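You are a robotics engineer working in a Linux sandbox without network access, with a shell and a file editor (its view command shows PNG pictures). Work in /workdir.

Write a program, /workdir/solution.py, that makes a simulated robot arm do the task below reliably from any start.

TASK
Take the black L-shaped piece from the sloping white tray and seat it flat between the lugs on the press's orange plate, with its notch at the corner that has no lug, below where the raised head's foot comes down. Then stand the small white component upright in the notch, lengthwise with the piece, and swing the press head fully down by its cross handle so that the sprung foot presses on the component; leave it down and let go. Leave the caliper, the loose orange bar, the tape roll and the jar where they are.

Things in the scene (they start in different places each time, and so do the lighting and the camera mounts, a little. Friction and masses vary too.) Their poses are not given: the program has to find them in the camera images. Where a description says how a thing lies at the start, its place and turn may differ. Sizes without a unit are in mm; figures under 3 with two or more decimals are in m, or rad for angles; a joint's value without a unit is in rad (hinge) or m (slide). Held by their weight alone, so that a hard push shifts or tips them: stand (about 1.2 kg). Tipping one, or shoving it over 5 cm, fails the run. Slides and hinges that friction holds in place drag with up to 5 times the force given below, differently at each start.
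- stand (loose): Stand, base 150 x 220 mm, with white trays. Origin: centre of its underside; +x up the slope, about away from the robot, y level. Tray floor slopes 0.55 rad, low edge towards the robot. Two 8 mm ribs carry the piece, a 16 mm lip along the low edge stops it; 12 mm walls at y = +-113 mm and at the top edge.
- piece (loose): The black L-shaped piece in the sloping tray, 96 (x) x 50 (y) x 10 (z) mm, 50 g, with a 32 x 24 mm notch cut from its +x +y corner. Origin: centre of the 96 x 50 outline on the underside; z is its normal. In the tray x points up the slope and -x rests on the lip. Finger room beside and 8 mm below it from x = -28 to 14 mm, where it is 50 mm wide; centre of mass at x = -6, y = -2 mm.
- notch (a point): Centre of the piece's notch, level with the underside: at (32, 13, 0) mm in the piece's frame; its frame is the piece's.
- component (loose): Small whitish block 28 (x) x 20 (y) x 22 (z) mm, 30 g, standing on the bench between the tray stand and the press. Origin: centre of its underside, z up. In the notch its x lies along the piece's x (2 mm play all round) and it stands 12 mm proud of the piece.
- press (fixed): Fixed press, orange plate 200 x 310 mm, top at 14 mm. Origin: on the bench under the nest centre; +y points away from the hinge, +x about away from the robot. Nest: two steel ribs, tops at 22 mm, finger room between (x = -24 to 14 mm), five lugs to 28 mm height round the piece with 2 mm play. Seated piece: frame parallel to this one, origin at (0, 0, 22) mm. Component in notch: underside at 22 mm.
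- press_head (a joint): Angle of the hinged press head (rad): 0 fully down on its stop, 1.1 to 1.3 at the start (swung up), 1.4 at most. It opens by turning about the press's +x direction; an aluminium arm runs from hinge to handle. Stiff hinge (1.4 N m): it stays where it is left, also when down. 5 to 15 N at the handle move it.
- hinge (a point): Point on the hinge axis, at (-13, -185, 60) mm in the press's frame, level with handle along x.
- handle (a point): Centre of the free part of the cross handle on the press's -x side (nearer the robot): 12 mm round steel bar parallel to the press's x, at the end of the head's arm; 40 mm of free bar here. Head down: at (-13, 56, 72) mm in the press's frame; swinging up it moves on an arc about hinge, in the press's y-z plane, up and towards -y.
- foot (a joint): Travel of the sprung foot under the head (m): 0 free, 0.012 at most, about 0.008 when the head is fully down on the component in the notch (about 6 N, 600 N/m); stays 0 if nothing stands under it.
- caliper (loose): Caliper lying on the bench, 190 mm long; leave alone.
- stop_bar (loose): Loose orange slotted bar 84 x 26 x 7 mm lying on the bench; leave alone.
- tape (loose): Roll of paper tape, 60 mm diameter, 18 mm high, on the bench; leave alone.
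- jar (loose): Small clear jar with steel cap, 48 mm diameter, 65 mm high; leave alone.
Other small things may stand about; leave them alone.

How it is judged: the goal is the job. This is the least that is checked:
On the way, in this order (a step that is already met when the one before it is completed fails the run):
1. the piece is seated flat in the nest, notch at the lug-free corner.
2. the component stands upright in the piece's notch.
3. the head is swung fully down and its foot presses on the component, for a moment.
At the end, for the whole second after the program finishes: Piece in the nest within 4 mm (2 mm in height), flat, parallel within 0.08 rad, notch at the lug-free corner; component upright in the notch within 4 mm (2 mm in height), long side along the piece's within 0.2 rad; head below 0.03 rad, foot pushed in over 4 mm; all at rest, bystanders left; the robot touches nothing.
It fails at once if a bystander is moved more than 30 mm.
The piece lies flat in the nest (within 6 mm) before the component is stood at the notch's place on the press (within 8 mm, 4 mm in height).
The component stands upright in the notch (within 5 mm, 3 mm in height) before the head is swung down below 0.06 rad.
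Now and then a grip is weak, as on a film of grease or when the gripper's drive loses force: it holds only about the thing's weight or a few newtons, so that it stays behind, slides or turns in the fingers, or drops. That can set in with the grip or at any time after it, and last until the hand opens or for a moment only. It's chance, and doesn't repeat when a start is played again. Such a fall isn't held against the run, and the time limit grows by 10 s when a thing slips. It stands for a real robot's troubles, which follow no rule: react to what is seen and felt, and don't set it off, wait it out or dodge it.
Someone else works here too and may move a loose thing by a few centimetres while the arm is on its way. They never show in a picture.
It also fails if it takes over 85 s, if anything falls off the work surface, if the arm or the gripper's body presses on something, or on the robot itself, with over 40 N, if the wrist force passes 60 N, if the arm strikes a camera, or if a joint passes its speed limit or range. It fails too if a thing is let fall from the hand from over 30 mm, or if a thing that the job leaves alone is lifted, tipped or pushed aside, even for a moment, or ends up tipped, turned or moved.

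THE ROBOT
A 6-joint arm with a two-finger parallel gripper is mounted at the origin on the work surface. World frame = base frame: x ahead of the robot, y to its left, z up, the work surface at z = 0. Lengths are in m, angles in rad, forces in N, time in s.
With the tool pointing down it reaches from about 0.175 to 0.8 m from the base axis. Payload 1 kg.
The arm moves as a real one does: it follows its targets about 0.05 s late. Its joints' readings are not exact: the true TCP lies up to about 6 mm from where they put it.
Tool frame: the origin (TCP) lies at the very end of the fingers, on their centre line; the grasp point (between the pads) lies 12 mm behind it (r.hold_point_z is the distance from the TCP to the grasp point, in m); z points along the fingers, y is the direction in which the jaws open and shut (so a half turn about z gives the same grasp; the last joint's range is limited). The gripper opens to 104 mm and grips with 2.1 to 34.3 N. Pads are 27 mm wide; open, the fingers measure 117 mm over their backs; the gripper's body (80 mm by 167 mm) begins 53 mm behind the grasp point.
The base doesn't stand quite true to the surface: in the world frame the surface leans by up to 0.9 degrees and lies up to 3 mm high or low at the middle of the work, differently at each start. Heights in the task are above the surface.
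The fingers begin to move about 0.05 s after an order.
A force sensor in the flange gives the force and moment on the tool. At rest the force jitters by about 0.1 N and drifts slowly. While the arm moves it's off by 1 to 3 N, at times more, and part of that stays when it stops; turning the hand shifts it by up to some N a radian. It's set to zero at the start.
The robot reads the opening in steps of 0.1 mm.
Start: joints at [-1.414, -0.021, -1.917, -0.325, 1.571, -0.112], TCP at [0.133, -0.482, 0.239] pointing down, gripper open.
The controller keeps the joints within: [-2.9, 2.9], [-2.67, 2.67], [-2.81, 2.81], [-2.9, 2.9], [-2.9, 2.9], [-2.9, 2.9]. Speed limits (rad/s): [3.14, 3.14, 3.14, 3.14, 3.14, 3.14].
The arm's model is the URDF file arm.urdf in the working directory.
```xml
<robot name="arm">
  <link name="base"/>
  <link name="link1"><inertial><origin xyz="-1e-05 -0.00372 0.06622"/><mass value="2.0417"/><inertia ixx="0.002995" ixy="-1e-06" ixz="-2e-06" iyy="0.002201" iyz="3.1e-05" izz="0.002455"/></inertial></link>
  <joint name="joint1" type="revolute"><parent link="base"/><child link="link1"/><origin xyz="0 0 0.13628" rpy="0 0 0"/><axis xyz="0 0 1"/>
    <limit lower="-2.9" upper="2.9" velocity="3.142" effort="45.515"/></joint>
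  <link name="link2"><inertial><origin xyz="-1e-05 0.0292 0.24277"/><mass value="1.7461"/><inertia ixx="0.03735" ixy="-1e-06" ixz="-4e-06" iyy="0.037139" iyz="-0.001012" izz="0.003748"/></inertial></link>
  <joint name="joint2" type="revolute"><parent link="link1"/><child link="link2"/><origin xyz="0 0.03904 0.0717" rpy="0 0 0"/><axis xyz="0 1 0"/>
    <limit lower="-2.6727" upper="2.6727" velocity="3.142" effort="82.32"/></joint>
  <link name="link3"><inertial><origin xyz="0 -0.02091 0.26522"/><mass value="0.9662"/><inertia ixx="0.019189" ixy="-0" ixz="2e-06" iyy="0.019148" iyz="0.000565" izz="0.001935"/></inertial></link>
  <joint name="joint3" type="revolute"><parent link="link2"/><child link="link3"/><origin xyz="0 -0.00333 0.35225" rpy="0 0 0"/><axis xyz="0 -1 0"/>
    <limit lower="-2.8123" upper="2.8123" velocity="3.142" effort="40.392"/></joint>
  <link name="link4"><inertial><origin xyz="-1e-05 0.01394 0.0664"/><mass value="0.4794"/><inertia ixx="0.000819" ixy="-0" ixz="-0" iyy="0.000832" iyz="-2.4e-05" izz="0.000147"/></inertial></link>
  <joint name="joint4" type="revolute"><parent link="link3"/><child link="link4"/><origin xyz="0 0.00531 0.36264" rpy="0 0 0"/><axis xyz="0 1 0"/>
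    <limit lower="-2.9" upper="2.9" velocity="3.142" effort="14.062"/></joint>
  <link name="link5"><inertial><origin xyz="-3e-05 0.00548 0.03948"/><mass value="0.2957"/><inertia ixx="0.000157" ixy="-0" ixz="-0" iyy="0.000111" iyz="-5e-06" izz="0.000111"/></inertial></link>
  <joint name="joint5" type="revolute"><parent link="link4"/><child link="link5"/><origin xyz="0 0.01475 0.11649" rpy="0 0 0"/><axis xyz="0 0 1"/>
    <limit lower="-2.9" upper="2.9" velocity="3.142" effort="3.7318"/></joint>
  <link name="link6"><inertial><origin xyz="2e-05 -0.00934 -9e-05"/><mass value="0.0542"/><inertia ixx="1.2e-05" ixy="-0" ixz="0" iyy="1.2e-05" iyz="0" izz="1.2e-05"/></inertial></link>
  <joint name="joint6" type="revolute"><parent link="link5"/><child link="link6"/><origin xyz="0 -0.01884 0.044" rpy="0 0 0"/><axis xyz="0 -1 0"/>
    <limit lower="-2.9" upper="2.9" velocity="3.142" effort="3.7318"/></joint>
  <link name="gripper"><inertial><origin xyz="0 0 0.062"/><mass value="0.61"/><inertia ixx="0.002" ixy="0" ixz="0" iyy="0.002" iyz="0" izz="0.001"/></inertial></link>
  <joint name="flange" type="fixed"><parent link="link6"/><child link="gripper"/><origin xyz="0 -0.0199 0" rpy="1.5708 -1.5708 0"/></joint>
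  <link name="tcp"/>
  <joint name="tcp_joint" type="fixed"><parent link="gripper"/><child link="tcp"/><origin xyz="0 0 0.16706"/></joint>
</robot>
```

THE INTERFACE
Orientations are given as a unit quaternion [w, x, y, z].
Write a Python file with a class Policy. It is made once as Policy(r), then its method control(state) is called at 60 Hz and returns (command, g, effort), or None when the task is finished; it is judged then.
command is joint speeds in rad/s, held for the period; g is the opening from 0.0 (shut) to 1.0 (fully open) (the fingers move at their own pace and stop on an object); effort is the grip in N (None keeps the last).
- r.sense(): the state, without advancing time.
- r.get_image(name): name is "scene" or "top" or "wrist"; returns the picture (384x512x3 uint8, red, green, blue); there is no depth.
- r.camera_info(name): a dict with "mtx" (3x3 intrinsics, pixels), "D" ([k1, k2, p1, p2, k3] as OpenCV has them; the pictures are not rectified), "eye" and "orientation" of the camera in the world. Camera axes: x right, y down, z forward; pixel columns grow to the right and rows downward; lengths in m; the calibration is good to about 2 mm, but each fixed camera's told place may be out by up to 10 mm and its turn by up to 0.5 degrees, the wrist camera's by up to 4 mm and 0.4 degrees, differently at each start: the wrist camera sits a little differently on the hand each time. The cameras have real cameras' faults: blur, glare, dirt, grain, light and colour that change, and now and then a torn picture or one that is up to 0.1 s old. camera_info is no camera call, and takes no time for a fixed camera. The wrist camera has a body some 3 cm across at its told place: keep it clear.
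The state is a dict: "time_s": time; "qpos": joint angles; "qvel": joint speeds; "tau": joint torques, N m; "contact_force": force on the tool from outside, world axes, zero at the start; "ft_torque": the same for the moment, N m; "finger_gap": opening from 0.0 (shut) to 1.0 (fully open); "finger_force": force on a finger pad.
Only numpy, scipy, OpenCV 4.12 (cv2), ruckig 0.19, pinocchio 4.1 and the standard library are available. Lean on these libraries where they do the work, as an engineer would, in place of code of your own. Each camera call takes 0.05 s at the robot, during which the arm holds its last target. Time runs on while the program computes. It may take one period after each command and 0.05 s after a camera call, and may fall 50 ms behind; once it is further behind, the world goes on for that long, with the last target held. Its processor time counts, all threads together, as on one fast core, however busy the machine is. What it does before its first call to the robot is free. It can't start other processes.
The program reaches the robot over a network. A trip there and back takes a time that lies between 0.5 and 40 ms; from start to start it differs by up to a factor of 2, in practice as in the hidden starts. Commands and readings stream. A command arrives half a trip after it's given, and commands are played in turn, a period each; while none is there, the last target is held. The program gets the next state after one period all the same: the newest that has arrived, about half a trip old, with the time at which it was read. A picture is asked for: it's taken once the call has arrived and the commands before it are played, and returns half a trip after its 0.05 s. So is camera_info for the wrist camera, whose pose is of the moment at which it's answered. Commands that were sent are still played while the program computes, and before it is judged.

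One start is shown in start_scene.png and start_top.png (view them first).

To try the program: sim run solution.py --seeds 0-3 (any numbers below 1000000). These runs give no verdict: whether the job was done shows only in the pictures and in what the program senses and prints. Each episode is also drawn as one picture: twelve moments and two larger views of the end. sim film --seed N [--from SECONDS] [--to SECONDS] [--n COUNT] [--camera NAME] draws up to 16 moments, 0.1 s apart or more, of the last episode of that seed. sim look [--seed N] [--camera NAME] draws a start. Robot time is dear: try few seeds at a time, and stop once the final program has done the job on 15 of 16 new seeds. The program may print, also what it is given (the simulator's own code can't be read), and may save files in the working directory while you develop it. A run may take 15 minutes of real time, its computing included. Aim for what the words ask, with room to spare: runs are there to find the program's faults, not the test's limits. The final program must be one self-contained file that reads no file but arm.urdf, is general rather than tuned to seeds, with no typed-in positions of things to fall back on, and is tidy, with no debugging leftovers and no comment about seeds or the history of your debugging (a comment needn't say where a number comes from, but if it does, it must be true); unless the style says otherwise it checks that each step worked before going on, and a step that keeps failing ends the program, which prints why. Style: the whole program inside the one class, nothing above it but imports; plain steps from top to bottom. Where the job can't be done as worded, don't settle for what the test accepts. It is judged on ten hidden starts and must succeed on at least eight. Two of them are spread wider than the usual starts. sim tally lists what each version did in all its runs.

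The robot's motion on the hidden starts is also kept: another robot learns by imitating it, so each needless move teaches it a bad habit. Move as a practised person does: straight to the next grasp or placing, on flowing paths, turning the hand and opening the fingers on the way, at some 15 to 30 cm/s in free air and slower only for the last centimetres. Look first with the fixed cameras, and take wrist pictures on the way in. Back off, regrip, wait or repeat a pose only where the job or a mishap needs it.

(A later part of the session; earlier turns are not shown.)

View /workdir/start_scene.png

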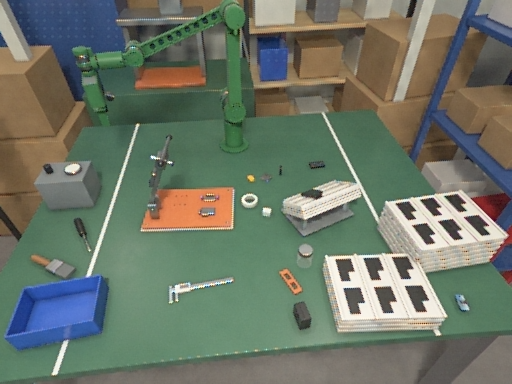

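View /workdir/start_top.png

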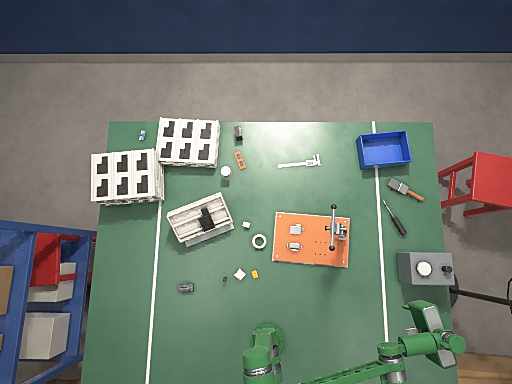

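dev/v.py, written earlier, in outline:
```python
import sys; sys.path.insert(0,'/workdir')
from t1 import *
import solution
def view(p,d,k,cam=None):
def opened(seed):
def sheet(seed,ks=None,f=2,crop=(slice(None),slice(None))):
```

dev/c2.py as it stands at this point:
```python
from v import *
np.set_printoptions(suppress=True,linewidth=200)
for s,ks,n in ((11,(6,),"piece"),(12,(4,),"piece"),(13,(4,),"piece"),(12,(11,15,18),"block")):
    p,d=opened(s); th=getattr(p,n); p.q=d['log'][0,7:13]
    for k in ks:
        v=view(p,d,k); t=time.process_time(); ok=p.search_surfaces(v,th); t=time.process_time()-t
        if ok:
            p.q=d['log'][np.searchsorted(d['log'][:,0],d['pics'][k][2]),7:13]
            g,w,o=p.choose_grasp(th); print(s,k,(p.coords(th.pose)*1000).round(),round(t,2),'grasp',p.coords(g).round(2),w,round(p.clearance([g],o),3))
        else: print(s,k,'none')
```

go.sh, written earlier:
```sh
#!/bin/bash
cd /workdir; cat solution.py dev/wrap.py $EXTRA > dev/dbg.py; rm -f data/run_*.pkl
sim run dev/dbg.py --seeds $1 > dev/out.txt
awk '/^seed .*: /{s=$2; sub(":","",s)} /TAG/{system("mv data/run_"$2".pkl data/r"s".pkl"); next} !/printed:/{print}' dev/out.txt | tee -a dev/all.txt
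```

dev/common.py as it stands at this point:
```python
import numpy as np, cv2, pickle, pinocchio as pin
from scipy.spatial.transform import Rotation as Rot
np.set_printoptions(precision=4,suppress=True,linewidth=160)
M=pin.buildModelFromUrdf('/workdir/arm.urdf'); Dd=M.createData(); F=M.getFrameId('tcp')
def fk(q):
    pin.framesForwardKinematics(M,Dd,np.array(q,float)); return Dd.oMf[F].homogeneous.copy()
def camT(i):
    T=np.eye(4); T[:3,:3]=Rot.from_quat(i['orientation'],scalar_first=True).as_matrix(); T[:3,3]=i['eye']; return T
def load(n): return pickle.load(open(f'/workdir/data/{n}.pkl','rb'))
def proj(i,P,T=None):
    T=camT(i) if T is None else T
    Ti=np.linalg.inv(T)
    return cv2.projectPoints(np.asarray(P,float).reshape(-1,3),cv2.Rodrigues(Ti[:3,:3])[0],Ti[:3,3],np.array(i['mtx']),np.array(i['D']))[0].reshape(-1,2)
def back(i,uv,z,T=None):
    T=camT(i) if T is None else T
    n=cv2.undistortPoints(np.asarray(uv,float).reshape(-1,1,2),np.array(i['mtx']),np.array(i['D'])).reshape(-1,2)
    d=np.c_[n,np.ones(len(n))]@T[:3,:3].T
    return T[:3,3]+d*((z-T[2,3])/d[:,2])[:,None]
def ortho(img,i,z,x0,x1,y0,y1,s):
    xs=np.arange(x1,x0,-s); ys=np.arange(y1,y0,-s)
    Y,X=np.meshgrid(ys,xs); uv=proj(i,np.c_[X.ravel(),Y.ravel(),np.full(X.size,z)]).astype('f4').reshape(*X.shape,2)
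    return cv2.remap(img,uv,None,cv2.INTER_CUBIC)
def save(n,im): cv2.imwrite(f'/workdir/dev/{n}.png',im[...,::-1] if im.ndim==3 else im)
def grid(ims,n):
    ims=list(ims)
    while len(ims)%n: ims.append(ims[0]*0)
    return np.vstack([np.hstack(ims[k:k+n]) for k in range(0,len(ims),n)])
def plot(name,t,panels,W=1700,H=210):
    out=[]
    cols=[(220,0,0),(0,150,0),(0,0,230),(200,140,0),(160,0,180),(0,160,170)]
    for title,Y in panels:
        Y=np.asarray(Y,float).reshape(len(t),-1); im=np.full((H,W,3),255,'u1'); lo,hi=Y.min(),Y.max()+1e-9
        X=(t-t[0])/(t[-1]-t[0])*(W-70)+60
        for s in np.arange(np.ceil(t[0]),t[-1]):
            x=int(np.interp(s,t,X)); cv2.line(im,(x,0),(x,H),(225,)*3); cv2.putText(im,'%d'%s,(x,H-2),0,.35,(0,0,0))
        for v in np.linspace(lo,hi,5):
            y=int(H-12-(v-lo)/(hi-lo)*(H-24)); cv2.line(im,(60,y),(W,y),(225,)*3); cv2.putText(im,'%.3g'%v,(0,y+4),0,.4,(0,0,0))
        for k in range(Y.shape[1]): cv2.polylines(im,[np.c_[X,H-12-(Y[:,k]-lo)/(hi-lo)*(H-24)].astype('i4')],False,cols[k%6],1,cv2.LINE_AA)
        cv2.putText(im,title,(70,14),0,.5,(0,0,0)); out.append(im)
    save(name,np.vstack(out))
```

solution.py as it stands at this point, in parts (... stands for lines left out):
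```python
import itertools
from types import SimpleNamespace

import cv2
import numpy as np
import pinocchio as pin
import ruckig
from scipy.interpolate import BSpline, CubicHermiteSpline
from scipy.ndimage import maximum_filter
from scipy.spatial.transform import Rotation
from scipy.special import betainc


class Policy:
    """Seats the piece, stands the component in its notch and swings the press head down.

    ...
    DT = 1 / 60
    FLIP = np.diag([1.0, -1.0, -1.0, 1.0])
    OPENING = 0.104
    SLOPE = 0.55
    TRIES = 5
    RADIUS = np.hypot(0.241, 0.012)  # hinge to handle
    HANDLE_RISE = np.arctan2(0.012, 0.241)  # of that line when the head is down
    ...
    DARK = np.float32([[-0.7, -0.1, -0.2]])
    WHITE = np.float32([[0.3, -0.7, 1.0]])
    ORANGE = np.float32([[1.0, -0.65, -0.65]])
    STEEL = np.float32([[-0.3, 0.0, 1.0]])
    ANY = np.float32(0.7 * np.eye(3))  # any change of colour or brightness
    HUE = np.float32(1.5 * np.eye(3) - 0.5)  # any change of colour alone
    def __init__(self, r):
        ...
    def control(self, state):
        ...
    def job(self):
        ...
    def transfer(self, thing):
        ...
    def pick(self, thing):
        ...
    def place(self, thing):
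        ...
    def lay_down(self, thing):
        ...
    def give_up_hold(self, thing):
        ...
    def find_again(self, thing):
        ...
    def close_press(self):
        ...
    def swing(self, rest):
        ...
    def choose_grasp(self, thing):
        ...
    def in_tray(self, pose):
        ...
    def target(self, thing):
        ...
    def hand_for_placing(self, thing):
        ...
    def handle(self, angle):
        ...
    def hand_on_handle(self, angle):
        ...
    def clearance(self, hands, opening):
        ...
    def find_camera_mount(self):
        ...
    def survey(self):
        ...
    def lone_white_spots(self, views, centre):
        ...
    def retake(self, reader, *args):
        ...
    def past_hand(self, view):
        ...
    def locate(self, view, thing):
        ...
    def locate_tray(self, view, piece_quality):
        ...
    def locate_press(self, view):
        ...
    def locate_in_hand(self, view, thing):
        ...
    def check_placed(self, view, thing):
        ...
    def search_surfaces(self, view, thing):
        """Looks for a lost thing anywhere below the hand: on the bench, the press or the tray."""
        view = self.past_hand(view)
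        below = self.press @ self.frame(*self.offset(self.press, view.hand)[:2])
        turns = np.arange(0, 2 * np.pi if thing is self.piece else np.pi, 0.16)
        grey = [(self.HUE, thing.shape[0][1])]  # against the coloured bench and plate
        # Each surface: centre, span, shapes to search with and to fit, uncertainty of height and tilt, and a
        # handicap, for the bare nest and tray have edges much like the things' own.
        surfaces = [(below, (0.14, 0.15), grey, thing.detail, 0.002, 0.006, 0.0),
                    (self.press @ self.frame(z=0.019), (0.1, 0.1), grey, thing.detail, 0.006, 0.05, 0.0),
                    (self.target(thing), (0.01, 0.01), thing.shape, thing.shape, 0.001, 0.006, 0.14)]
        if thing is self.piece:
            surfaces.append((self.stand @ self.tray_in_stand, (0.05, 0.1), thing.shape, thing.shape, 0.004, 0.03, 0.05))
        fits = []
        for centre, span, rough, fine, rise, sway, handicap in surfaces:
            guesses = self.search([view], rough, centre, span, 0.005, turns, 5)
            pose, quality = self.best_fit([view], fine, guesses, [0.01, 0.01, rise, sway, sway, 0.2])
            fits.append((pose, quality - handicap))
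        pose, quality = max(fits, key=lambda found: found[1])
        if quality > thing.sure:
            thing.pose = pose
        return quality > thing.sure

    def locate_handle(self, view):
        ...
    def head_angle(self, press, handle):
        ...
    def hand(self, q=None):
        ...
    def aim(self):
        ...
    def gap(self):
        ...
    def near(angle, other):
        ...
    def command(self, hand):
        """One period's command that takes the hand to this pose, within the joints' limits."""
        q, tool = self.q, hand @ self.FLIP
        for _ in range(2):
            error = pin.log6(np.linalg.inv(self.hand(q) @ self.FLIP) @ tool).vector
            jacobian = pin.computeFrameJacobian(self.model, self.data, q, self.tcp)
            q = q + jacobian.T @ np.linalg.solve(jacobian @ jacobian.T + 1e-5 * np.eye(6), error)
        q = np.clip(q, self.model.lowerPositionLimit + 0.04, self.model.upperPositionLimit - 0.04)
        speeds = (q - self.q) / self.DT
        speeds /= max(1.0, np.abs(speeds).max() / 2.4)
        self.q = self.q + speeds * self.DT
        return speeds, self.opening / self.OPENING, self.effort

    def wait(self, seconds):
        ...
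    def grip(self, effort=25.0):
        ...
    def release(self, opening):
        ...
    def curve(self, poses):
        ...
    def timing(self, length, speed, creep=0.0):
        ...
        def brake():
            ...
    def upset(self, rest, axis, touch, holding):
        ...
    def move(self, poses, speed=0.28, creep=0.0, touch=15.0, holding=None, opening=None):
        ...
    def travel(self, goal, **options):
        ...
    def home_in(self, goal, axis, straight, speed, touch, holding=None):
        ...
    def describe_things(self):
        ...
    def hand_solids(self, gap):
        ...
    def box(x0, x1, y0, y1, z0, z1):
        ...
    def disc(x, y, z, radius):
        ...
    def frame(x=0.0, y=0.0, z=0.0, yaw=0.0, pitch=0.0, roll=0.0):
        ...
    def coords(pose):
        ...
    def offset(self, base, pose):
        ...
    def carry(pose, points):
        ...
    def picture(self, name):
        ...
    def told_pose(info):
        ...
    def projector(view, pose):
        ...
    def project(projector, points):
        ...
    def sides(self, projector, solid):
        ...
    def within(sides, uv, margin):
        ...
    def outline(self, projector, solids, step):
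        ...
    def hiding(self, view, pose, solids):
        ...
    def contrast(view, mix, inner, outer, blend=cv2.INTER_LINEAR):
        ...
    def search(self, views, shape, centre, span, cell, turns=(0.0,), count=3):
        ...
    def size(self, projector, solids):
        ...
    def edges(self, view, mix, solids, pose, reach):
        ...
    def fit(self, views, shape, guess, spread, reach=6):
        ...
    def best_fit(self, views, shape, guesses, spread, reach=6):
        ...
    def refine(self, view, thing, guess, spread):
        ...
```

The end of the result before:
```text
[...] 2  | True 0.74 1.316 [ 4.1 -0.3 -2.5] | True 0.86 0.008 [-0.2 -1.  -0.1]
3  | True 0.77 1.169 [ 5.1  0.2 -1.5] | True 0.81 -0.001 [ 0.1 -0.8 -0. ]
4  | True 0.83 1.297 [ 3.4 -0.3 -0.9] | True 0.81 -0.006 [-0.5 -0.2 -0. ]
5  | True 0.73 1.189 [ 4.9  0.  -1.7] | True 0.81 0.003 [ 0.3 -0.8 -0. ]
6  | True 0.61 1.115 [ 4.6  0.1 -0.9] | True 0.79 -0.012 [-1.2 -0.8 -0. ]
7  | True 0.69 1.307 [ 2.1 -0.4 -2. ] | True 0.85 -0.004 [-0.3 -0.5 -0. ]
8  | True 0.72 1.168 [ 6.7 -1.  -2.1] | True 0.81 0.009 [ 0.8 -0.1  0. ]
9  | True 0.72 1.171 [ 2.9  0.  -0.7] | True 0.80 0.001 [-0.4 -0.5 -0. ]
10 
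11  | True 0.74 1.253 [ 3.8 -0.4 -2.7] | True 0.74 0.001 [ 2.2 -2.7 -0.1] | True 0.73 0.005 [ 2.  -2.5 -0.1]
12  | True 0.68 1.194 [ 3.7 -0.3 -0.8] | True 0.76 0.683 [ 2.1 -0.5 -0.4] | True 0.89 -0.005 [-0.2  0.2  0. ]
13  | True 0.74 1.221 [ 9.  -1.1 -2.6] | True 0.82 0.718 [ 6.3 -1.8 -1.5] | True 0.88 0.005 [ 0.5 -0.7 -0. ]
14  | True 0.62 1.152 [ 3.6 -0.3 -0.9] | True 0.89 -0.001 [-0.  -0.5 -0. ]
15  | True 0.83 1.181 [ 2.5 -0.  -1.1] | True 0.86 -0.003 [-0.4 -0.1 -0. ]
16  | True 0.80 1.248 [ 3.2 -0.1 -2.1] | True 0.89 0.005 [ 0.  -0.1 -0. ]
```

```bash
cd /workdir && python3 - <<'E'
s=open('solution.py').read()
def rep(a,b):
    global s
    assert s.count(a)==1,(s.count(a),a); s=s.replace(a,b)
rep("""        grey = [(self.HUE, thing.shape[0][1])]  # against the coloured bench and plate
""","""        on_bench, on_plate = ([(mix, thing.shape[0][1])] for mix in (self.NOT_GREEN, self.NOT_ORANGE))
""")
rep("(0.14, 0.15), grey,","(0.14, 0.15), on_bench,")
rep("(0.1, 0.1), grey,","(0.1, 0.1), on_plate,")
rep("    ANY = np","    NOT_GREEN = np.float32([[1.0, -1.0, 0.0]])\n    NOT_ORANGE = np.float32([[-1.0, 0.5, 0.5]])\n    ANY = np")
open('solution.py','w').write(s)
E
cat > dev/c2.py <<'E'
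from v import *
np.set_printoptions(suppress=True,linewidth=200)
for s,ks,n in ((11,(6,7,8),"piece"),(12,(5,6),"piece"),(13,(4,5,6),"piece"),(11,(13,),"block"),(12,(9,),"block"),(13,(4,5,9),"block"),(12,(5,),'block')):
    p,d=opened(s); th=getattr(p,n); p.q=d['log'][0,7:13]
    for k in ks:
        Q=[]; bf=p.best_fit
        def b(*a): r=bf(*a); Q.append(r[1]); return r
        p.best_fit=b
        v=view(p,d,k); t=time.process_time(); ok=p.search_surfaces(v,th); t=time.process_time()-t; p.best_fit=bf
        f=[x for x in d['fits'] if x['k']==k and x.get('name')==n]
        print(s,k,n,np.round(Q,2),(p.coords(th.pose)*1000).round() if ok else None,round(t,2),'was',(p.coords(max(f,key=lambda x:x['q'])['pose'])*1000).round()[:4] if f else '')
E
python3 dev/c2.py
```

```text
11 6 piece [0.8  0.   0.   0.67] [361. 105.  -7. 104. -11. -20.] 0.95 was [362. 105.  -2. 100.]
11 7 piece [0.85 0.   0.   0.27] [362. 105.  -6. 104. -12. -19.] 1.0 was [362. 106.  -4. 102.]
11 8 piece [0.59 0.   0.   0.11] [295.  58.  -0. 121. -11. -18.] 0.92 was [297.  58.   6. 119.]
12 5 piece [0.56 0.92 0.81 0.  ] [ 470. -133.   26.  -10.  -62.  -24.] 0.84 was [ 470. -133.   25.  -10.]
12 6 piece [0.6  0.83 0.63 0.  ] [ 470. -132.   27.   -9.  -76.    3.] 0.97 was [ 470. -132.   26.   -3.]
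13 4 piece [0.83 0.54 0.38 0.  ] [530.  26.   0.  20. -18. -12.] 1.05 was [530.  26.   2.  21.]
13 5 piece [0.89 0.12 0.06 0.  ] [530.  27.   1.  28. -16. -10.] 1.0 was [530.  27.   2.  21.]
13 6 piece [0.81 0.32 0.22 0.  ] [533.  66.   1. -29. -16. -11.] 0.94 was [533.  66.   2. -24.]
11 13 block [0.9 0.  0. ] [ 618.    2.   -2. 1804.   20.  -11.] 0.43 was [  617.     3.    -3. -1338.]
12 9 block [0.99 0.16 0.  ] [ 626.   35.    3. 2028.    7.  -15.] 0.49 was [ 626.   34.    4. 2028.]
13 4 block [0.51 0.78 0.52] [ 539. -108.    8. 1531.   -5.  143.] 0.48 was 
13 5 block [0.41 0.04 0.  ] None 0.4 was 
13 9 block [0.94 0.   0.  ] [669.  39.  -2. 638.  -9. -21.] 0.44 was [669.  40.  -1. 635.]
12 5 block [0.33 0.84 0.29] [ 498. -118.   14.  -12.   29.  -67.] 0.46 was
```

```bash
cd /workdir && cat > dev/c6.py <<'E'
from v import *
np.set_printoptions(suppress=True,linewidth=200)
rng=np.random.default_rng(0)
def path(p,q0):
    p.q=q0.copy(); p.state=dict(finger_gap=1,qpos=q0); p.force=np.zeros(3); Q=[]
    g,w,o=p.choose_grasp(p.piece); goal=g@p.frame(z=.065)
    for c in p.travel(goal,opening=o): Q.append(p.q.copy())
    Q=np.array(Q); H=[p.hand(q) for q in Q[::3]]; P=np.array([h[:3,3] for h in H])
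    return np.hypot(P[:,0],P[:,1]).min(),Q[:,2].min(),P[:,2].max(),p.clearance(H[:-12],.104),len(Q)/60,np.abs(np.diff(Q,axis=0)).max()*60,np.linalg.norm((p.aim()-goal)[:3,3])
for s in range(24):
    d=load(f'st{s}'); p=solution.Policy(R({n:[d[n][0]] for n in('top','scene')})); p.lens={n:d[n+'_i'] for n in('top','scene')}; p.state=dict(finger_gap=1); p.survey()
    q0=np.array(d['st']['qpos']); print(s,p.coords(p.press)[[0,1,3]].round(2),p.coords(p.stand)[[0,1,3]].round(2),p.coords(p.block.pose)[:2].round(2),p.coords(p.hand(q0))[:4].round(2),np.round(path(p,q0),3))
E
python3 dev/c6.py
```

```text
0 [ 0.57 -0.09 -0.01] [0.55 0.23 0.49] [0.62 0.08] [ 0.13 -0.48  0.24 -1.3 ] [ 0.354 -2.52   0.236  0.09   3.833  0.712  0.   ]
1 [ 0.5  -0.13 -0.11] [0.47 0.31 0.1 ] [ 0.64 -0.01] [ 0.13 -0.48  0.24 -1.3 ] [ 0.288 -2.651  0.235  0.078  3.933  1.02   0.   ]
2 [ 0.55 -0.19  0.05] [0.52 0.25 0.12] [0.63 0.01] [ 0.13 -0.48  0.24 -1.3 ] [ 0.331 -2.568  0.236  0.082  3.783  0.856  0.   ]
3 [ 0.56 -0.15 -0.05] [0.47 0.23 0.13] [0.7  0.02] [ 0.13 -0.48  0.24 -1.3 ] [ 0.311 -2.662  0.236  0.079  3.617  0.957  0.   ]
4 [ 0.48 -0.13  0.17] [0.51 0.32 0.35] [0.51 0.09] [ 0.13 -0.48  0.24 -1.3 ] [ 0.313 -2.609  0.235  0.084  3.967  0.874  0.   ]
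5 [ 0.51 -0.24  0.13] [0.6  0.24 0.22] [0.58 0.05] [ 0.13 -0.48  0.24 -1.3 ] [ 0.366 -2.478  0.237  0.086  3.833  0.732  0.   ]
6 [ 0.53 -0.19  0.11] [0.4  0.37 0.26] [0.64 0.08] [ 0.13 -0.48  0.24 -1.3 ] [ 0.251 -2.712  0.235  0.08   4.033  1.187  0.   ]
7 [ 0.39 -0.16  0.03] [0.48 0.25 0.2 ] [ 0.65 -0.07] [ 0.13 -0.48  0.24 -1.3 ] [ 0.301 -2.663  0.235  0.053  3.767  0.946  0.   ]
8 [ 0.47 -0.21 -0.03] [0.46 0.31 0.38] [0.47 0.01] [ 0.13 -0.48  0.24 -1.3 ] [ 0.297 -2.654  0.236  0.083  3.917  0.915  0.   ]
9 [ 0.46 -0.27  0.11] [0.54 0.19 0.41] [0.45 0.03] [ 0.13 -0.48  0.24 -1.3 ] [ 0.339 -2.585  0.236  0.088  3.733  0.817  0.   ]
10 [ 0.53 -0.21  0.15] [0.46 0.27 0.16] [ 0.46 -0.01] [ 0.13 -0.48  0.24 -1.3 ] [ 0.304 -2.675  0.235  0.082  3.65   0.979  0.   ]
11 [ 0.42 -0.24  0.11] [0.35 0.28 0.12] [ 0.61 -0.01] [ 0.13 -0.48  0.24 -1.3 ] [ 0.233 -2.772  0.235  0.074  3.75   1.343  0.   ]
12 [ 0.47 -0.13 -0.02] [0.42 0.42 0.17] [0.63 0.03] [ 0.13 -0.48  0.24 -1.3 ] [ 0.26  -2.676  0.236  0.076  4.117  1.154  0.   ]
13 [ 0.58 -0.1  -0.03] [0.44 0.34 0.19] [0.69 0.07] [ 0.13 -0.48  0.24 -1.3 ] [ 0.269 -2.676  0.235  0.08   4.05   1.096  0.   ]
14 [ 0.56 -0.13  0.01] [0.45 0.21 0.45] [0.65 0.02] [ 0.13 -0.48  0.24 -1.3 ] [ 0.306 -2.706  0.236  0.085  3.617  1.082  0.   ]
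15 [ 0.47 -0.08  0.15] [0.55 0.27 0.12] [0.63 0.03] [ 0.13 -0.48  0.24 -1.3 ] [ 0.342 -2.547  0.237  0.056  3.783  0.817  0.   ]
16 [ 0.48 -0.12  0.17] [0.39 0.39 0.23] [0.4  0.15] [ 0.13 -0.48  0.24 -1.3 ] [ 0.253 -2.723  0.235  0.078  3.967  1.179  0.   ]
17 [ 0.43 -0.14 -0.15] [0.41 0.23 0.25] [0.65 0.  ] [ 0.13 -0.48  0.24 -1.3 ] [ 0.285 -2.758  0.236  0.069  3.533  1.264  0.   ]
18 [ 0.43 -0.25 -0.17] [0.47 0.36 0.14] [ 0.5  -0.05] [ 0.13 -0.48  0.24 -1.3 ] [ 0.29  -2.633  0.235  0.078  4.033  1.008  0.   ]
19 [ 0.51 -0.18  0.06] [0.4  0.4  0.13] [ 0.62 -0.03] [ 0.13 -0.48  0.24 -1.3 ] [ 0.249 -2.69   0.235  0.075  4.133  1.229  0.   ]
20 [ 0.51 -0.19  0.11] [0.46 0.29 0.31] [ 0.59 -0.03] [ 0.13 -0.48  0.24 -1.3 ] [ 0.306 -2.665  0.235  0.086  3.75   0.958  0.   ]
21 [ 0.51 -0.11  0.08] [0.56 0.18 0.12] [ 0.66 -0.  ] [ 0.13 -0.48  0.24 -1.3 ] [ 0.347 -2.537  0.236  0.079  3.767  0.789  0.   ]
22 [ 0.38 -0.18 -0.04] [0.58 0.27 0.13] [ 0.59 -0.02] [ 0.13 -0.48  0.24 -1.3 ] [ 0.342 -2.424  0.255  0.017  4.017  0.819  0.   ]
23 [ 0.54 -0.16  0.11] [0.52 0.27 0.35] [0.61 0.03] [ 0.13 -0.48  0.24 -1.3 ] [ 0.31  -2.614  0.235  0.083  3.967  0.882  0.   ]
```

```bash
cd /workdir && cat > dev/c7.py <<'E'
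from v import *
np.set_printoptions(suppress=True,linewidth=200)
d=load('st11'); p=solution.Policy(R({n:[d[n][0]] for n in('top','scene')})); p.lens={n:d[n+'_i'] for n in('top','scene')}; p.state=dict(finger_gap=1); p.survey(); q0=np.array(d['st']['qpos'])
for x,y,yaw in ((.35,.28,.12),(.35,.2,.3),(.32,.2,.4),(.3,.3,.5),(.38,.16,.3),(.3,.2,.2),(.65,.45,.1),(.66,.2,.6)):
  for py in (-.06,.06):
    p.stand=p.frame(x,y,0,yaw); p.piece.pose=p.stand@p.tray_in_stand@p.frame(y=py)
    p.q=q0.copy(); p.state=dict(finger_gap=1,qpos=q0); p.force=np.zeros(3); Q=[]
    g,w,o=p.choose_grasp(p.piece); goal=g@p.frame(z=.065)
    for c in p.travel(goal,opening=o): Q.append(p.q.copy())
    Q=np.array(Q); e1=p.offset(goal,p.aim()); q1=p.q.copy()
    for c in p.move([g]): pass
    print(x,y,yaw,py,'minr',round(min(np.hypot(*p.hand(q)[:2,3]) for q in Q),3),'clipped',(Q[:,2]<-2.77).sum(),'standoff q',q1.round(2),(e1*1000).round(),'grasp q3',p.q[2].round(2),(p.offset(g,p.aim())*1000).round()[:3])
E
python3 dev/c7.py
```

```text
0.35 0.28 0.12 -0.06 minr 0.251 clipped 54 standoff q [ 0.58 -0.08 -2.72 -1.57  1.34  0.4 ] [ 0. -0.  0. -0.  0. -0.] grasp q3 -2.65 [0. 0. 0.]
0.35 0.28 0.12 0.06 minr 0.228 clipped 0 standoff q [ 0.88  0.09 -2.49 -1.42  1.2   0.68] [ 0. -0.  0. -0.  0. -0.] grasp q3 -2.43 [0. 0. 0.]
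0.35 0.2 0.3 -0.06 minr 0.273 clipped 73 standoff q [ 0.18 -0.2  -2.77 -1.62  1.63 -0.1 ] [ 42.  -3.  12.   5. -74.  -8.] grasp q3 -2.75 [ 0. -0.  0.]
0.35 0.2 0.3 0.06 minr 0.233 clipped 63 standoff q [ 0.65 -0.08 -2.74 -1.61  1.39  0.3 ] [ 0. -0.  0. -0.  0. -0.] grasp q3 -2.65 [0. 0. 0.]
0.32 0.2 0.4 -0.06 minr 0.259 clipped 74 standoff q [ 0.15 -0.35 -2.77 -1.52  1.7  -0.22] [  75.  -13.   30.   20. -134.  -31.] grasp q3 -2.77 [22. -4. -0.]
0.32 0.2 0.4 0.06 minr 0.214 clipped 86 standoff q [ 0.67 -0.19 -2.77 -1.6   1.43  0.23] [ 30.   6.   9.  -8. -53.  13.] grasp q3 -2.74 [0. 0. 0.]
0.3 0.3 0.5 -0.06 minr 0.235 clipped 85 standoff q [ 0.51 -0.12 -2.77 -1.65  1.56  0.01] [ 12.   0.   3.  -0. -20.   0.] grasp q3 -2.7 [0. 0. 0.]
0.3 0.3 0.5 0.06 minr 0.192 clipped 57 standoff q [ 0.93 -0.   -2.66 -1.59  1.35  0.37] [ 0.  0.  0. -0.  0. -0.] grasp q3 -2.58 [0. 0. 0.]
0.38 0.16 0.3 -0.06 minr 0.3 clipped 63 standoff q [ 0.01 -0.16 -2.77 -1.61  1.72 -0.25] [ 17.  -4.   5.   5. -30.  -8.] grasp q3 -2.71 [ 0. -0.  0.]
0.38 0.16 0.3 0.06 minr 0.256 clipped 60 standoff q [ 0.47 -0.07 -2.75 -1.65  1.48  0.14] [ 0. -0.  0.  0.  0. -0.] grasp q3 -2.66 [0. 0. 0.]
0.3 0.2 0.2 -0.06 minr 0.238 clipped 76 standoff q [ 0.31 -0.54 -2.77 -1.41  1.51  0.09] [ 108.    7.   55.  -14. -201.   20.] grasp q3 -2.77 [56.  5. -3.]
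0.3 0.2 0.2 0.06 minr 0.206 clipped 87 standoff q [ 0.81 -0.21 -2.77 -1.47  1.27  0.54] [  8.   4.   3.  -5. -13.   8.] grasp q3 -2.73 [0. 0. 0.]
0.65 0.45 0.1 -0.06 minr 0.35 clipped 0 standoff q [ 0.55  0.67 -1.63 -1.24  1.34  0.39] [-0. -0.  0.  0.  0.  0.] grasp q3 -1.52 [-0. -0.  0.]
0.65 0.45 0.1 0.06 minr 0.327 clipped 0 standoff q [ 0.71  0.81 -1.36 -1.07  1.27  0.53] [-0. -0.  0.  0. -0.  0.] grasp q3 -1.24 [-0. -0.  0.]
0.66 0.2 0.6 -0.06 minr 0.415 clipped 0 standoff q [ 0.02  0.54 -1.85 -1.29  1.86 -0.51] [-0.  0.  0. -0.  0. -0.] grasp q3 -1.74 [-0.  0.  0.]
0.66 0.2 0.6 0.06 minr 0.373 clipped 0 standoff q [ 0.21  0.47 -1.99 -1.41  1.77 -0.34] [-0.  0.  0. -0.  0. -0.] grasp q3 -1.88 [-0.  0.  0.]
```

```bash
cd /workdir && python3 - <<'E'
s=open('solution.py').read()
def rep(a,b):
    global s
    assert s.count(a)==1,(s.count(a),a); s=s.replace(a,b)
def between(a,b,new):
    global s
    i=s.index(a); j=s.index(b,i); s=s[:i]+new+s[j:]
between('''        """One period's command''',"        speeds = (q - self.q)",'''        """One period's command that takes the hand to this pose. At a joint's limit the hand's pitch gives way."""
        q, tool, weights = self.q, hand @ self.FLIP, np.diag([1, 1, 1, 0.3, 0.02, 0.3])
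        low, high = self.model.lowerPositionLimit + 0.04, self.model.upperPositionLimit - 0.04
        for _ in range(2):
            error = pin.log6(np.linalg.inv(self.hand(q) @ self.FLIP) @ tool).vector
            jacobian = pin.computeFrameJacobian(self.model, self.data, q, self.tcp)
            damped = np.vstack([weights @ jacobian, 0.001 * np.eye(6)])
            q = q + lsq_linear(damped, np.r_[weights @ error, np.zeros(6)], (low - q, high - q), "bvls").x
''')
rep("from scipy.spatial","from scipy.optimize import lsq_linear\nfrom scipy.spatial")
open('solution.py','w').write(s)
E
sed -i "s/(p.offset(g,p.aim())\*1000).round()\[:3\])/(p.offset(g,p.aim())*1000).round(),'vmax',np.abs(np.diff(Q,axis=0)).max().round(3)*60)/" dev/c7.py; time python3 dev/c7.py
python3 - <<'E'
import sys,time; sys.path.insert(0,'/workdir/dev')
from v import *
p,d=opened(12); p.q=d['log'][100,7:13]; g=p.aim(); t=time.process_time()
for i in range(200): p.command(g)
print((time.process_time()-t)/200)
E
```

```text
0.35 0.28 0.12 -0.06 minr 0.251 clipped 54 standoff q [ 0.58 -0.08 -2.72 -1.57  1.34  0.4 ] [ 0. -0.  0.  0.  0. -0.] grasp q3 -2.65 [ 0.  0.  0. -0.  0. -0.] vmax 2.34
0.35 0.28 0.12 0.06 minr 0.228 clipped 0 standoff q [ 0.88  0.09 -2.49 -1.42  1.2   0.68] [ 0.  0.  0.  0.  0. -0.] grasp q3 -2.43 [ 0.  0.  0. -0.  0. -0.] vmax 1.38
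0.35 0.2 0.3 -0.06 minr 0.273 clipped 73 standoff q [ 0.19 -0.36 -2.77 -1.26  1.61 -0.1 ] [  0.   0.  -0.  -0. 137.  -0.] grasp q3 -2.75 [ 0. -0.  0. -0.  0.  0.] vmax 1.26
0.35 0.2 0.3 0.06 minr 0.233 clipped 63 standoff q [ 0.65 -0.08 -2.74 -1.61  1.39  0.3 ] [ 0. -0.  0.  0.  0. -0.] grasp q3 -2.65 [ 0.  0.  0. -0.  0. -0.] vmax 2.28
0.32 0.2 0.4 -0.06 minr 0.259 clipped 74 standoff q [ 0.19 -0.53 -2.77 -1.    1.64 -0.2 ] [  0.  -0.   0.   0. 218.   0.] grasp q3 -2.77 [  0.   0.  -0.  -0. 151.  -0.] vmax 1.0799999999999998
0.32 0.2 0.4 0.06 minr 0.214 clipped 86 standoff q [ 0.65 -0.32 -2.77 -1.3   1.47  0.23] [  0.   0.  -0.  -0. 113.  -0.] grasp q3 -2.74 [ 0.  0.  0.  0.  0. -0.] vmax 1.68
0.3 0.3 0.5 -0.06 minr 0.235 clipped 85 standoff q [ 0.51 -0.18 -2.77 -1.53  1.56  0.01] [ 0.  0. -0. -0. 46. -0.] grasp q3 -2.7 [ 0.  0.  0. -0.  0. -0.] vmax 1.74
0.3 0.3 0.5 0.06 minr 0.192 clipped 57 standoff q [ 0.93 -0.   -2.66 -1.59  1.35  0.37] [ 0.  0.  0. -0.  0. -0.] grasp q3 -2.58 [ 0.  0.  0. -0.  0. -0.] vmax 2.4
0.38 0.16 0.3 -0.06 minr 0.3 clipped 63 standoff q [ 0.02 -0.23 -2.77 -1.44  1.7  -0.25] [ 0. -0. -0.  0. 63.  0.] grasp q3 -2.71 [ 0. -0.  0.  0.  0.  0.] vmax 1.26
0.38 0.16 0.3 0.06 minr 0.256 clipped 60 standoff q [ 0.47 -0.07 -2.75 -1.65  1.48  0.14] [ 0. -0.  0.  0.  0. -0.] grasp q3 -2.66 [ 0.  0.  0. -0.  0. -0.] vmax 2.04
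0.3 0.2 0.2 -0.06 minr 0.235 clipped 76 standoff q [ 0.29 -0.7  -2.77 -0.75  1.55  0.08] [  0.   0.   0.  -0. 300.  -0.] grasp q3 -2.77 [  1.   0.  -0.  -0. 303.  -0.] vmax 1.2
0.3 0.2 0.2 0.06 minr 0.206 clipped 87 standoff q [ 0.79 -0.26 -2.77 -1.38  1.29  0.53] [ 0.  0. -0. -0. 40. -0.] grasp q3 -2.73 [ 0.  0.  0.  0.  0. -0.] vmax 1.7999999999999998
0.65 0.45 0.1 -0.06 minr 0.35 clipped 0 standoff q [ 0.55  0.67 -1.63 -1.24  1.34  0.39] [ 0.  0.  0.  0.  0. -0.] grasp q3 -1.52 [ 0.  0.  0. -0.  0. -0.] vmax 0.84
0.65 0.45 0.1 0.06 minr 0.327 clipped 0 standoff q [ 0.71  0.81 -1.36 -1.07  1.27  0.53] [-0. -0. -0.  0. -0.  0.] grasp q3 -1.24 [ 0.  0.  0. -0.  0. -0.] vmax 0.8999999999999999
0.66 0.2 0.6 -0.06 minr 0.415 clipped 0 standoff q [ 0.02  0.54 -1.85 -1.29  1.86 -0.51] [ 0. -0.  0.  0.  0.  0.] grasp q3 -1.74 [ 0. -0.  0.  0.  0.  0.] vmax 0.6
0.66 0.2 0.6 0.06 minr 0.373 clipped 0 standoff q [ 0.21  0.47 -1.99 -1.41  1.77 -0.34] [ 0. -0.  0.  0.  0.  0.] grasp q3 -1.88 [ 0. -0.  0.  0.  0.  0.] vmax 0.6599999999999999
0.0007462970749999997

real	0m7.964s
user	0m7.577s
sys	0m0.408s
```

```bash
cd /workdir && sed -i 's|np.abs(speeds).max() / 2.4|np.abs(speeds).max() / 2.0|' solution.py && python3 -m pyflakes solution.py 2>&1 | head; python3 dev/c6.py | awk '{print $1,$(NF-7),$(NF-6),$(NF-5),$(NF-4),$(NF-3),$(NF-2),$(NF-1)}' | tail -24 | head -14; dev/go.sh 11; python3 - <<'E'
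import pickle,numpy as np
L=pickle.load(open('/workdir/data/r11.pkl','rb'))['log']; print(L[:,7:13].min(0).round(3),L[:,7:13].max(0).round(3))
E
sed -n 60,235p solution.py
```

```text
0 0.354 -2.52 0.236 0.09 3.833 0.712 0.
1 0.288 -2.651 0.235 0.078 3.933 1.02 0.
2 0.331 -2.568 0.236 0.082 3.783 0.856 0.
3 0.311 -2.662 0.236 0.079 3.617 0.957 0.
4 0.313 -2.609 0.235 0.084 3.967 0.874 0.
5 0.366 -2.478 0.237 0.086 3.833 0.732 0.
6 0.251 -2.712 0.235 0.08 4.033 1.187 0.
7 0.301 -2.663 0.235 0.053 3.767 0.946 0.
8 0.297 -2.654 0.236 0.083 3.917 0.915 0.
9 0.339 -2.585 0.236 0.088 3.733 0.817 0.
10 0.304 -2.675 0.235 0.082 3.65 0.979 0.
11 0.233 -2.772 0.235 0.074 3.75 1.584 0.
12 0.26 -2.676 0.236 0.076 4.117 1.154 0.
13 0.269 -2.676 0.235 0.08 4.05 1.096 0.
seed 11: ran (26.57 s, 0.05 s of it while the program computed)
  peaks (forces smoothed over 0.04 s; joint_speed as a share of its limit): {'wrist_N': 27.1, 'joint_speed': 0.49}
    [4.3] #5 locate True piece:0.92 tray_shape:0.89 moved [  2.  10. -10.   0.  -6.  -0.] cpu 0.22
          home_in there at6 [0.2 0.2 3.3] end [-0.2  0.3 -0.1  3.3]
    [8.7] #6 locate_in_hand True piece:0.74 press_shape:0.91 held [ 4.8 -0.   3.4 -3.9 11.6  1.2] cpu 0.16
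          home_in there at6 [ 0.8 -0.9 -0.1] end [-0.7  0.1 -0.  -1.2]
    [10.3] #7 check_placed True press_shape:0.90 piece:0.73 off [ 0.2  0.6 -0.1 -4.4  3.9  2.1] cpu 0.19
    [12.4] #8 locate True block:0.99 moved [  -2.  -13.    0. 2589.   46.  -14.] cpu 0.21
          home_in there at6 [ 0.6  1.2 -1.5] end [ 0.1 -0.1  0.1 -0.4]
    [16.2] #9 locate_in_hand True block:0.89 press_shape:0.74 held [ -0.1  -0.1 -12.7  -0.1  -9.7   0.2] cpu 0.13
          home_in there at6 [ 0.6 -0.7 -0.1] end [-0.3 -0.2  0.4 -0.1]
    [17.8] #10 check_placed True press_shape:0.82 block:0.91 off [  0.9  -0.4   1.2   7.6 -10.5   3.2] cpu 0.11
    [20.2] #11 locate_handle True handle_shape:0.75 angle 1.225->1.254 err [ 4.5 -0.3 -2.5] cpu 0.07
          home_in there at6 [ 0.6  0.3 -0.5] end [-0.1  0.1 -0.3  0. ]
    [25.3] #12 locate_handle True handle_shape:0.87 angle 0.000->0.008 err [ 0.5 -0.4 -0. ] cpu 0.06
    Done: piece seated, component in the notch, head down.
seed 11 drawn, picture: /workdir/pics/film_59_11.png
1 run
[-1.412 -1.264 -2.769 -1.749  1.225 -0.931] [ 0.815  0.653 -1.458  0.066  1.661  1.244]
        except RuntimeError as why:
            print(f"Stopped: {why}")
            return None

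    # ------------------------------------------------------------------ the job

    def job(self):
        self.q = np.array(self.state["qpos"])
        self.lens = {name: self.r.camera_info(name) for name in ("wrist", "top", "scene")}
        self.find_camera_mount()
        self.survey()
        yield from self.transfer(self.piece)
        x, y, _, yaw = self.offset(self.press, self.block.pose)[:4]
        self.block.pose = self.press @ self.frame(x, y, 0, yaw)  # the bench is now known best from the press
        yield from self.transfer(self.block)
        yield from self.close_press()
        print("Done: piece seated, component in the notch, head down.")

    def transfer(self, thing):
        """Picks a thing up and puts it in its place, from wherever a mishap leaves it."""
        for _ in range(self.TRIES):
            trouble = yield from self.pick(thing)
            if not trouble:
                trouble = yield from (self.place if self.gap() < 0.09 else self.lay_down)(thing)
            if not trouble:
                return
            print(f"{thing.name}: {trouble}")
            if thing.lost:
                yield from self.find_again(thing)
        raise RuntimeError(f"the {thing.name} is not in place after {self.TRIES} tries")

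    def pick(self, thing):
        """Leaves the thing in the fingers, its pose in the hand in thing.held; or returns what went wrong."""
        grasp, width, opening = self.choose_grasp(thing)
        for _ in range(3):
            yield from self.travel(grasp @ self.frame(z=thing.standoff), opening=opening)
            thing.lost = not (yield from self.retake(self.locate, thing))
            if thing.lost:
                return "it is not where it was last seen"
            grasp, width, opening = self.choose_grasp(thing)
            if np.hypot(*self.offset(grasp, self.hand())[:2]) < 0.06:
                break
        self.opening = opening
        yield from self.home_in(grasp, grasp[:3, 2], straight=0.02, speed=0.05, touch=5.0)
        if self.offset(grasp, self.hand())[2] > 0.005:
            return "the fingers met something on the way in"
        yield from self.grip()
        if abs(self.gap() - width) > 0.0013:
            trouble = f"the fingers shut to {self.gap() * 1000:.0f} mm instead of {width * 1000:.0f}"
            yield from self.release(opening)
            return trouble
        thing.held = np.linalg.inv(self.hand()) @ thing.pose
        thing.held[1, 3] = 0.0
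        return None

    def place(self, thing):
        """Carries the held thing to its place and lets go; or returns what went wrong."""
        width = self.gap()
        hover = self.frame(*self.press[:3, :3] @ thing.hover) @ self.hand_for_placing(thing)
        ending = yield from self.travel(hover, holding=width)
        for tries_left in (2, 1, 0):
            if ending == "lost" or not (yield from self.retake(self.locate_in_hand, thing)):
                return (yield from self.give_up_hold(thing))
            goal = self.hand_for_placing(thing)
            ending = yield from self.home_in(goal, self.press[:3, 2], straight=0.014, speed=0.022, touch=3.5,
                                             holding=width)
            down = ending == "there" or self.hand()[2, 3] < goal[2, 3] + thing.drop
            if down or not tries_left:
                break
            if ending == "touch":
                print(f"{thing.name}: it touched down too high")
                ending = yield from self.move([self.frame(z=0.012) @ self.aim()], holding=width)
        yield from self.release(width + 0.018)
        placed = yield from self.retake(self.check_placed, thing)
        return None if placed and down else "it does not lie in its place"

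    def lay_down(self, thing):
        """Lays a fallen piece, held by its ends, on the nearest part of the bench where it can be gripped across."""
        x, y = self.offset(self.press, thing.pose)[:2]
        for dx, dy in sorted(itertools.product(np.arange(-8, 9) * 0.02, repeat=2), key=np.linalg.norm):
            spot = self.press @ self.frame(x + dx, y + dy)
            goal = spot @ np.linalg.inv(thing.held)
            room = min(self.clearance([spot, goal], opening) for opening in (0, self.OPENING))
            if room > 0.018 and np.linalg.norm((spot - self.block.pose)[:2, 3]) > 0.09:
                break
        else:
            raise RuntimeError(f"there is no room to lay the {thing.name} down")
        path = [self.frame(z=0.045) @ self.aim(), self.frame(z=0.045) @ goal, self.frame(z=-0.001) @ goal]
        if (yield from self.move(path, speed=0.15, creep=0.012, touch=3.5, holding=self.gap())) == "lost":
            return (yield from self.give_up_hold(thing))
        yield from self.release(self.OPENING)
        thing.pose = spot
        return "it had to be moved to where it can be gripped across"

    def give_up_hold(self, thing):
        """The thing has slipped: sets down whatever is still between the fingers, and notes where to look."""
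        if self.gap() > 0.008:
            self.lost_at = self.hand()
            yield from self.move([self.frame(z=0.004 - self.aim()[2, 3]) @ self.aim()], speed=0.05, touch=3.5)
            yield from self.release(min(self.gap() + 0.02, self.OPENING))
        last = self.lost_at @ thing.held
        thing.lost = np.linalg.norm((last - thing.pose)[:3, 3]) > 0.035
        if thing.lost:
            thing.pose = last
        return "it slipped in the fingers"

    def find_again(self, thing):
        """Searches the surfaces from above: where the thing was lost, then at the other likely places."""
        places = [thing.pose] + thing.other_places
        for place in places:
            yaw = self.coords(self.press)[3]
            lookouts = [self.frame(*place[:2, 3], height, yaw) @ self.frame(-0.02, aside)
                        for aside in (0, 0.03, 0.06, 0.1) for height in (0.14, 0.19)]
            lookout = next((pose for pose in lookouts if self.clearance([pose], 0.09) > 0.02), lookouts[-1])
            yield from self.travel(lookout, opening=0.09)
            if (yield from self.retake(self.search_surfaces, thing)):
                return
        raise RuntimeError(f"the {thing.name} cannot be found")

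    def close_press(self):
        """Takes the cross handle, swings the head down on its stop and lets go."""
        top = self.offset(self.press, self.handle(self.angle))[2]
        past_head = [self.press @ self.frame(0, 0.045, height) for height in (0.17, top + 0.06)]
        yield from self.move([self.frame(z=0.04) @ self.aim(), *past_head,
                              self.hand_on_handle(self.angle) @ self.frame(0.01, 0, 0.06)], opening=0.05)
        for tries in range(self.TRIES + 1):
            if not (yield from self.retake(self.locate_handle)):
                raise RuntimeError("the press's handle is not seen")
            if self.angle < 0.018:
                return
            if tries:
                print(f"head: still {self.angle:.2f} rad open")
            if tries == self.TRIES:
                raise RuntimeError(f"the head is not down after {self.TRIES} tries")
            grasp = self.frame(*self.handle_error) @ self.hand_on_handle(self.angle)
            yield from self.home_in(grasp, grasp[:3, 2], straight=0.012, speed=0.06, touch=8.0)
            rest = self.force.copy()
            yield from self.grip(34.0)
            if abs(self.gap() - 0.012) < 0.003:
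                yield from self.swing(rest)
            yield from self.release(0.042)
            yield from self.move([self.aim() @ self.frame(0.008, 0, 0.06)])

    def swing(self, rest):
        """Follows the handle's arc, giving way across it, until the head's stop is felt or the grip fails."""
        start, give, drag = self.angle, np.zeros(3), 0.0
        for s, _ in self.timing((start + 0.05) * self.RADIUS, speed=0.2, creep=0.02):
            self.angle = start - s / self.RADIUS
            axes = self.handle(self.angle)[:3, :3]
            sideways, against, inward = (self.force - rest) @ axes
            across = np.array([sideways, 0, inward])
            give += axes @ (across - np.clip(across, -3, 3)) * 0.001 * self.DT
            if self.angle > 0.05:
                drag += 0.08 * (against - drag)
            elif against > max(drag, 5) + 12:
                break
            if np.linalg.norm(self.force - rest) > 42 or abs(self.gap() - 0.012) > 0.004:
                break
            error = self.handle_error * np.clip(self.angle / start, 0, 1) + give
            yield self.command(self.frame(*error) @ self.hand_on_handle(self.angle))
        self.angle = max(self.head_angle(self.press, self.hand() @ self.frame(z=0.013)), 0.0)
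        yield self.command(self.hand())

    # ------------------------------------------------------------------ where things go

    def choose_grasp(self, thing):
        """The handiest grasp that has room: the hand's pose, the width between the pads, the opening on the way in."""
        if thing is self.piece and self.in_tray(thing.pose):
            return thing.pose @ self.frame(-0.0055, 0, -0.0035), 0.05, 0.05 + thing.slack
        options = []  # what speaks against it, the pose, the width
        if thing is self.piece:
            options.append((0, thing.pose @ self.frame(-0.0055, 0, 0.0015), 0.05))
            options += [(3.5, thing.pose @ self.frame(0, -0.004, 0.0015, s * np.pi / 2), 0.096) for s in (1, -1)]
        else:
            for quarter, lean in itertools.product(range(4), (0, 0.25, -0.25, 0.45, -0.45)):
                # A leaning hand keeps the low corner of its pads above the top of the piece.
```

```bash
cd /workdir && python3 - <<'E'
s=open('solution.py').read()
a='''        if self.gap() > 0.008:
            self.lost_at'''
assert s.count(a)==1
s=s.replace(a,'''        yield from self.wait(0.15)  # empty fingers shut in this time
'''+a)
open('solution.py','w').write(s)
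E
sim run solution.py --seeds 100-107
```

```text
seed 100: ran (25.3 s, 0.14 s of it while the program computed)
  peaks (forces smoothed over 0.04 s; joint_speed as a share of its limit): {'wrist_N': 28.07, 'joint_speed': 0.6}
  printed:
    Done: piece seated, component in the notch, head down.
seed 101: ran (25.59 s, 0.18 s of it while the program computed)
  peaks (forces smoothed over 0.04 s; joint_speed as a share of its limit): {'wrist_N': 29.55, 'joint_speed': 0.45}
  printed:
    Done: piece seated, component in the notch, head down.
seed 102: ran (25.51 s, 0.17 s of it while the program computed)
  peaks (forces smoothed over 0.04 s; joint_speed as a share of its limit): {'wrist_N': 30.5, 'joint_speed': 0.62}; upsets: ['component was moved 26 mm at 10.1 s']
  printed:
    Done: piece seated, component in the notch, head down.
seed 103: ran (24.75 s, 0.1 s of it while the program computed)
  peaks (forces smoothed over 0.04 s; joint_speed as a share of its limit): {'wrist_N': 26.44, 'joint_speed': 0.32}; upsets: ['component was moved 18 mm at 2.7 s']
  printed:
    Done: piece seated, component in the notch, head down.
seed 104: ran (25.02 s, 0.17 s of it while the program computed)
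  peaks (forces smoothed over 0.04 s; joint_speed as a share of its limit): {'wrist_N': 30.17, 'joint_speed': 0.3}
  printed:
    Done: piece seated, component in the notch, head down.
seed 105: ran (27.28 s, 0.13 s of it while the program computed)
  peaks (forces smoothed over 0.04 s; joint_speed as a share of its limit): {'wrist_N': 28.95, 'joint_speed': 0.31}; upsets: ['component was moved 29 mm at 4.9 s']
  printed:
    Done: piece seated, component in the notch, head down.
seed 106: ran (26.47 s, 0.08 s of it while the program computed)
  peaks (forces smoothed over 0.04 s; joint_speed as a share of its limit): {'wrist_N': 27.8, 'joint_speed': 0.5}
  printed:
    component: it touched down too high
    Done: piece seated, component in the notch, head down.
seed 107: ran (26.59 s, 0.13 s of it while the program computed)
  peaks (forces smoothed over 0.04 s; joint_speed as a share of its limit): {'wrist_N': 27.97, 'joint_speed': 0.56}
  printed:
    Done: piece seated, component in the notch, head down.
seed 100 drawn, picture: /workdir/pics/film_67_100.png
seed 101 drawn, picture: /workdir/pics/film_67_101.png
seed 102 drawn, picture: /workdir/pics/film_67_102.png
seed 103 drawn, picture: /workdir/pics/film_67_103.png
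seed 104 drawn, picture: /workdir/pics/film_67_104.png
seed 105 drawn, picture: /workdir/pics/film_67_105.png
seed 106 drawn, picture: /workdir/pics/film_67_106.png
seed 107 drawn, picture: /workdir/pics/film_67_107.png
8 run
```

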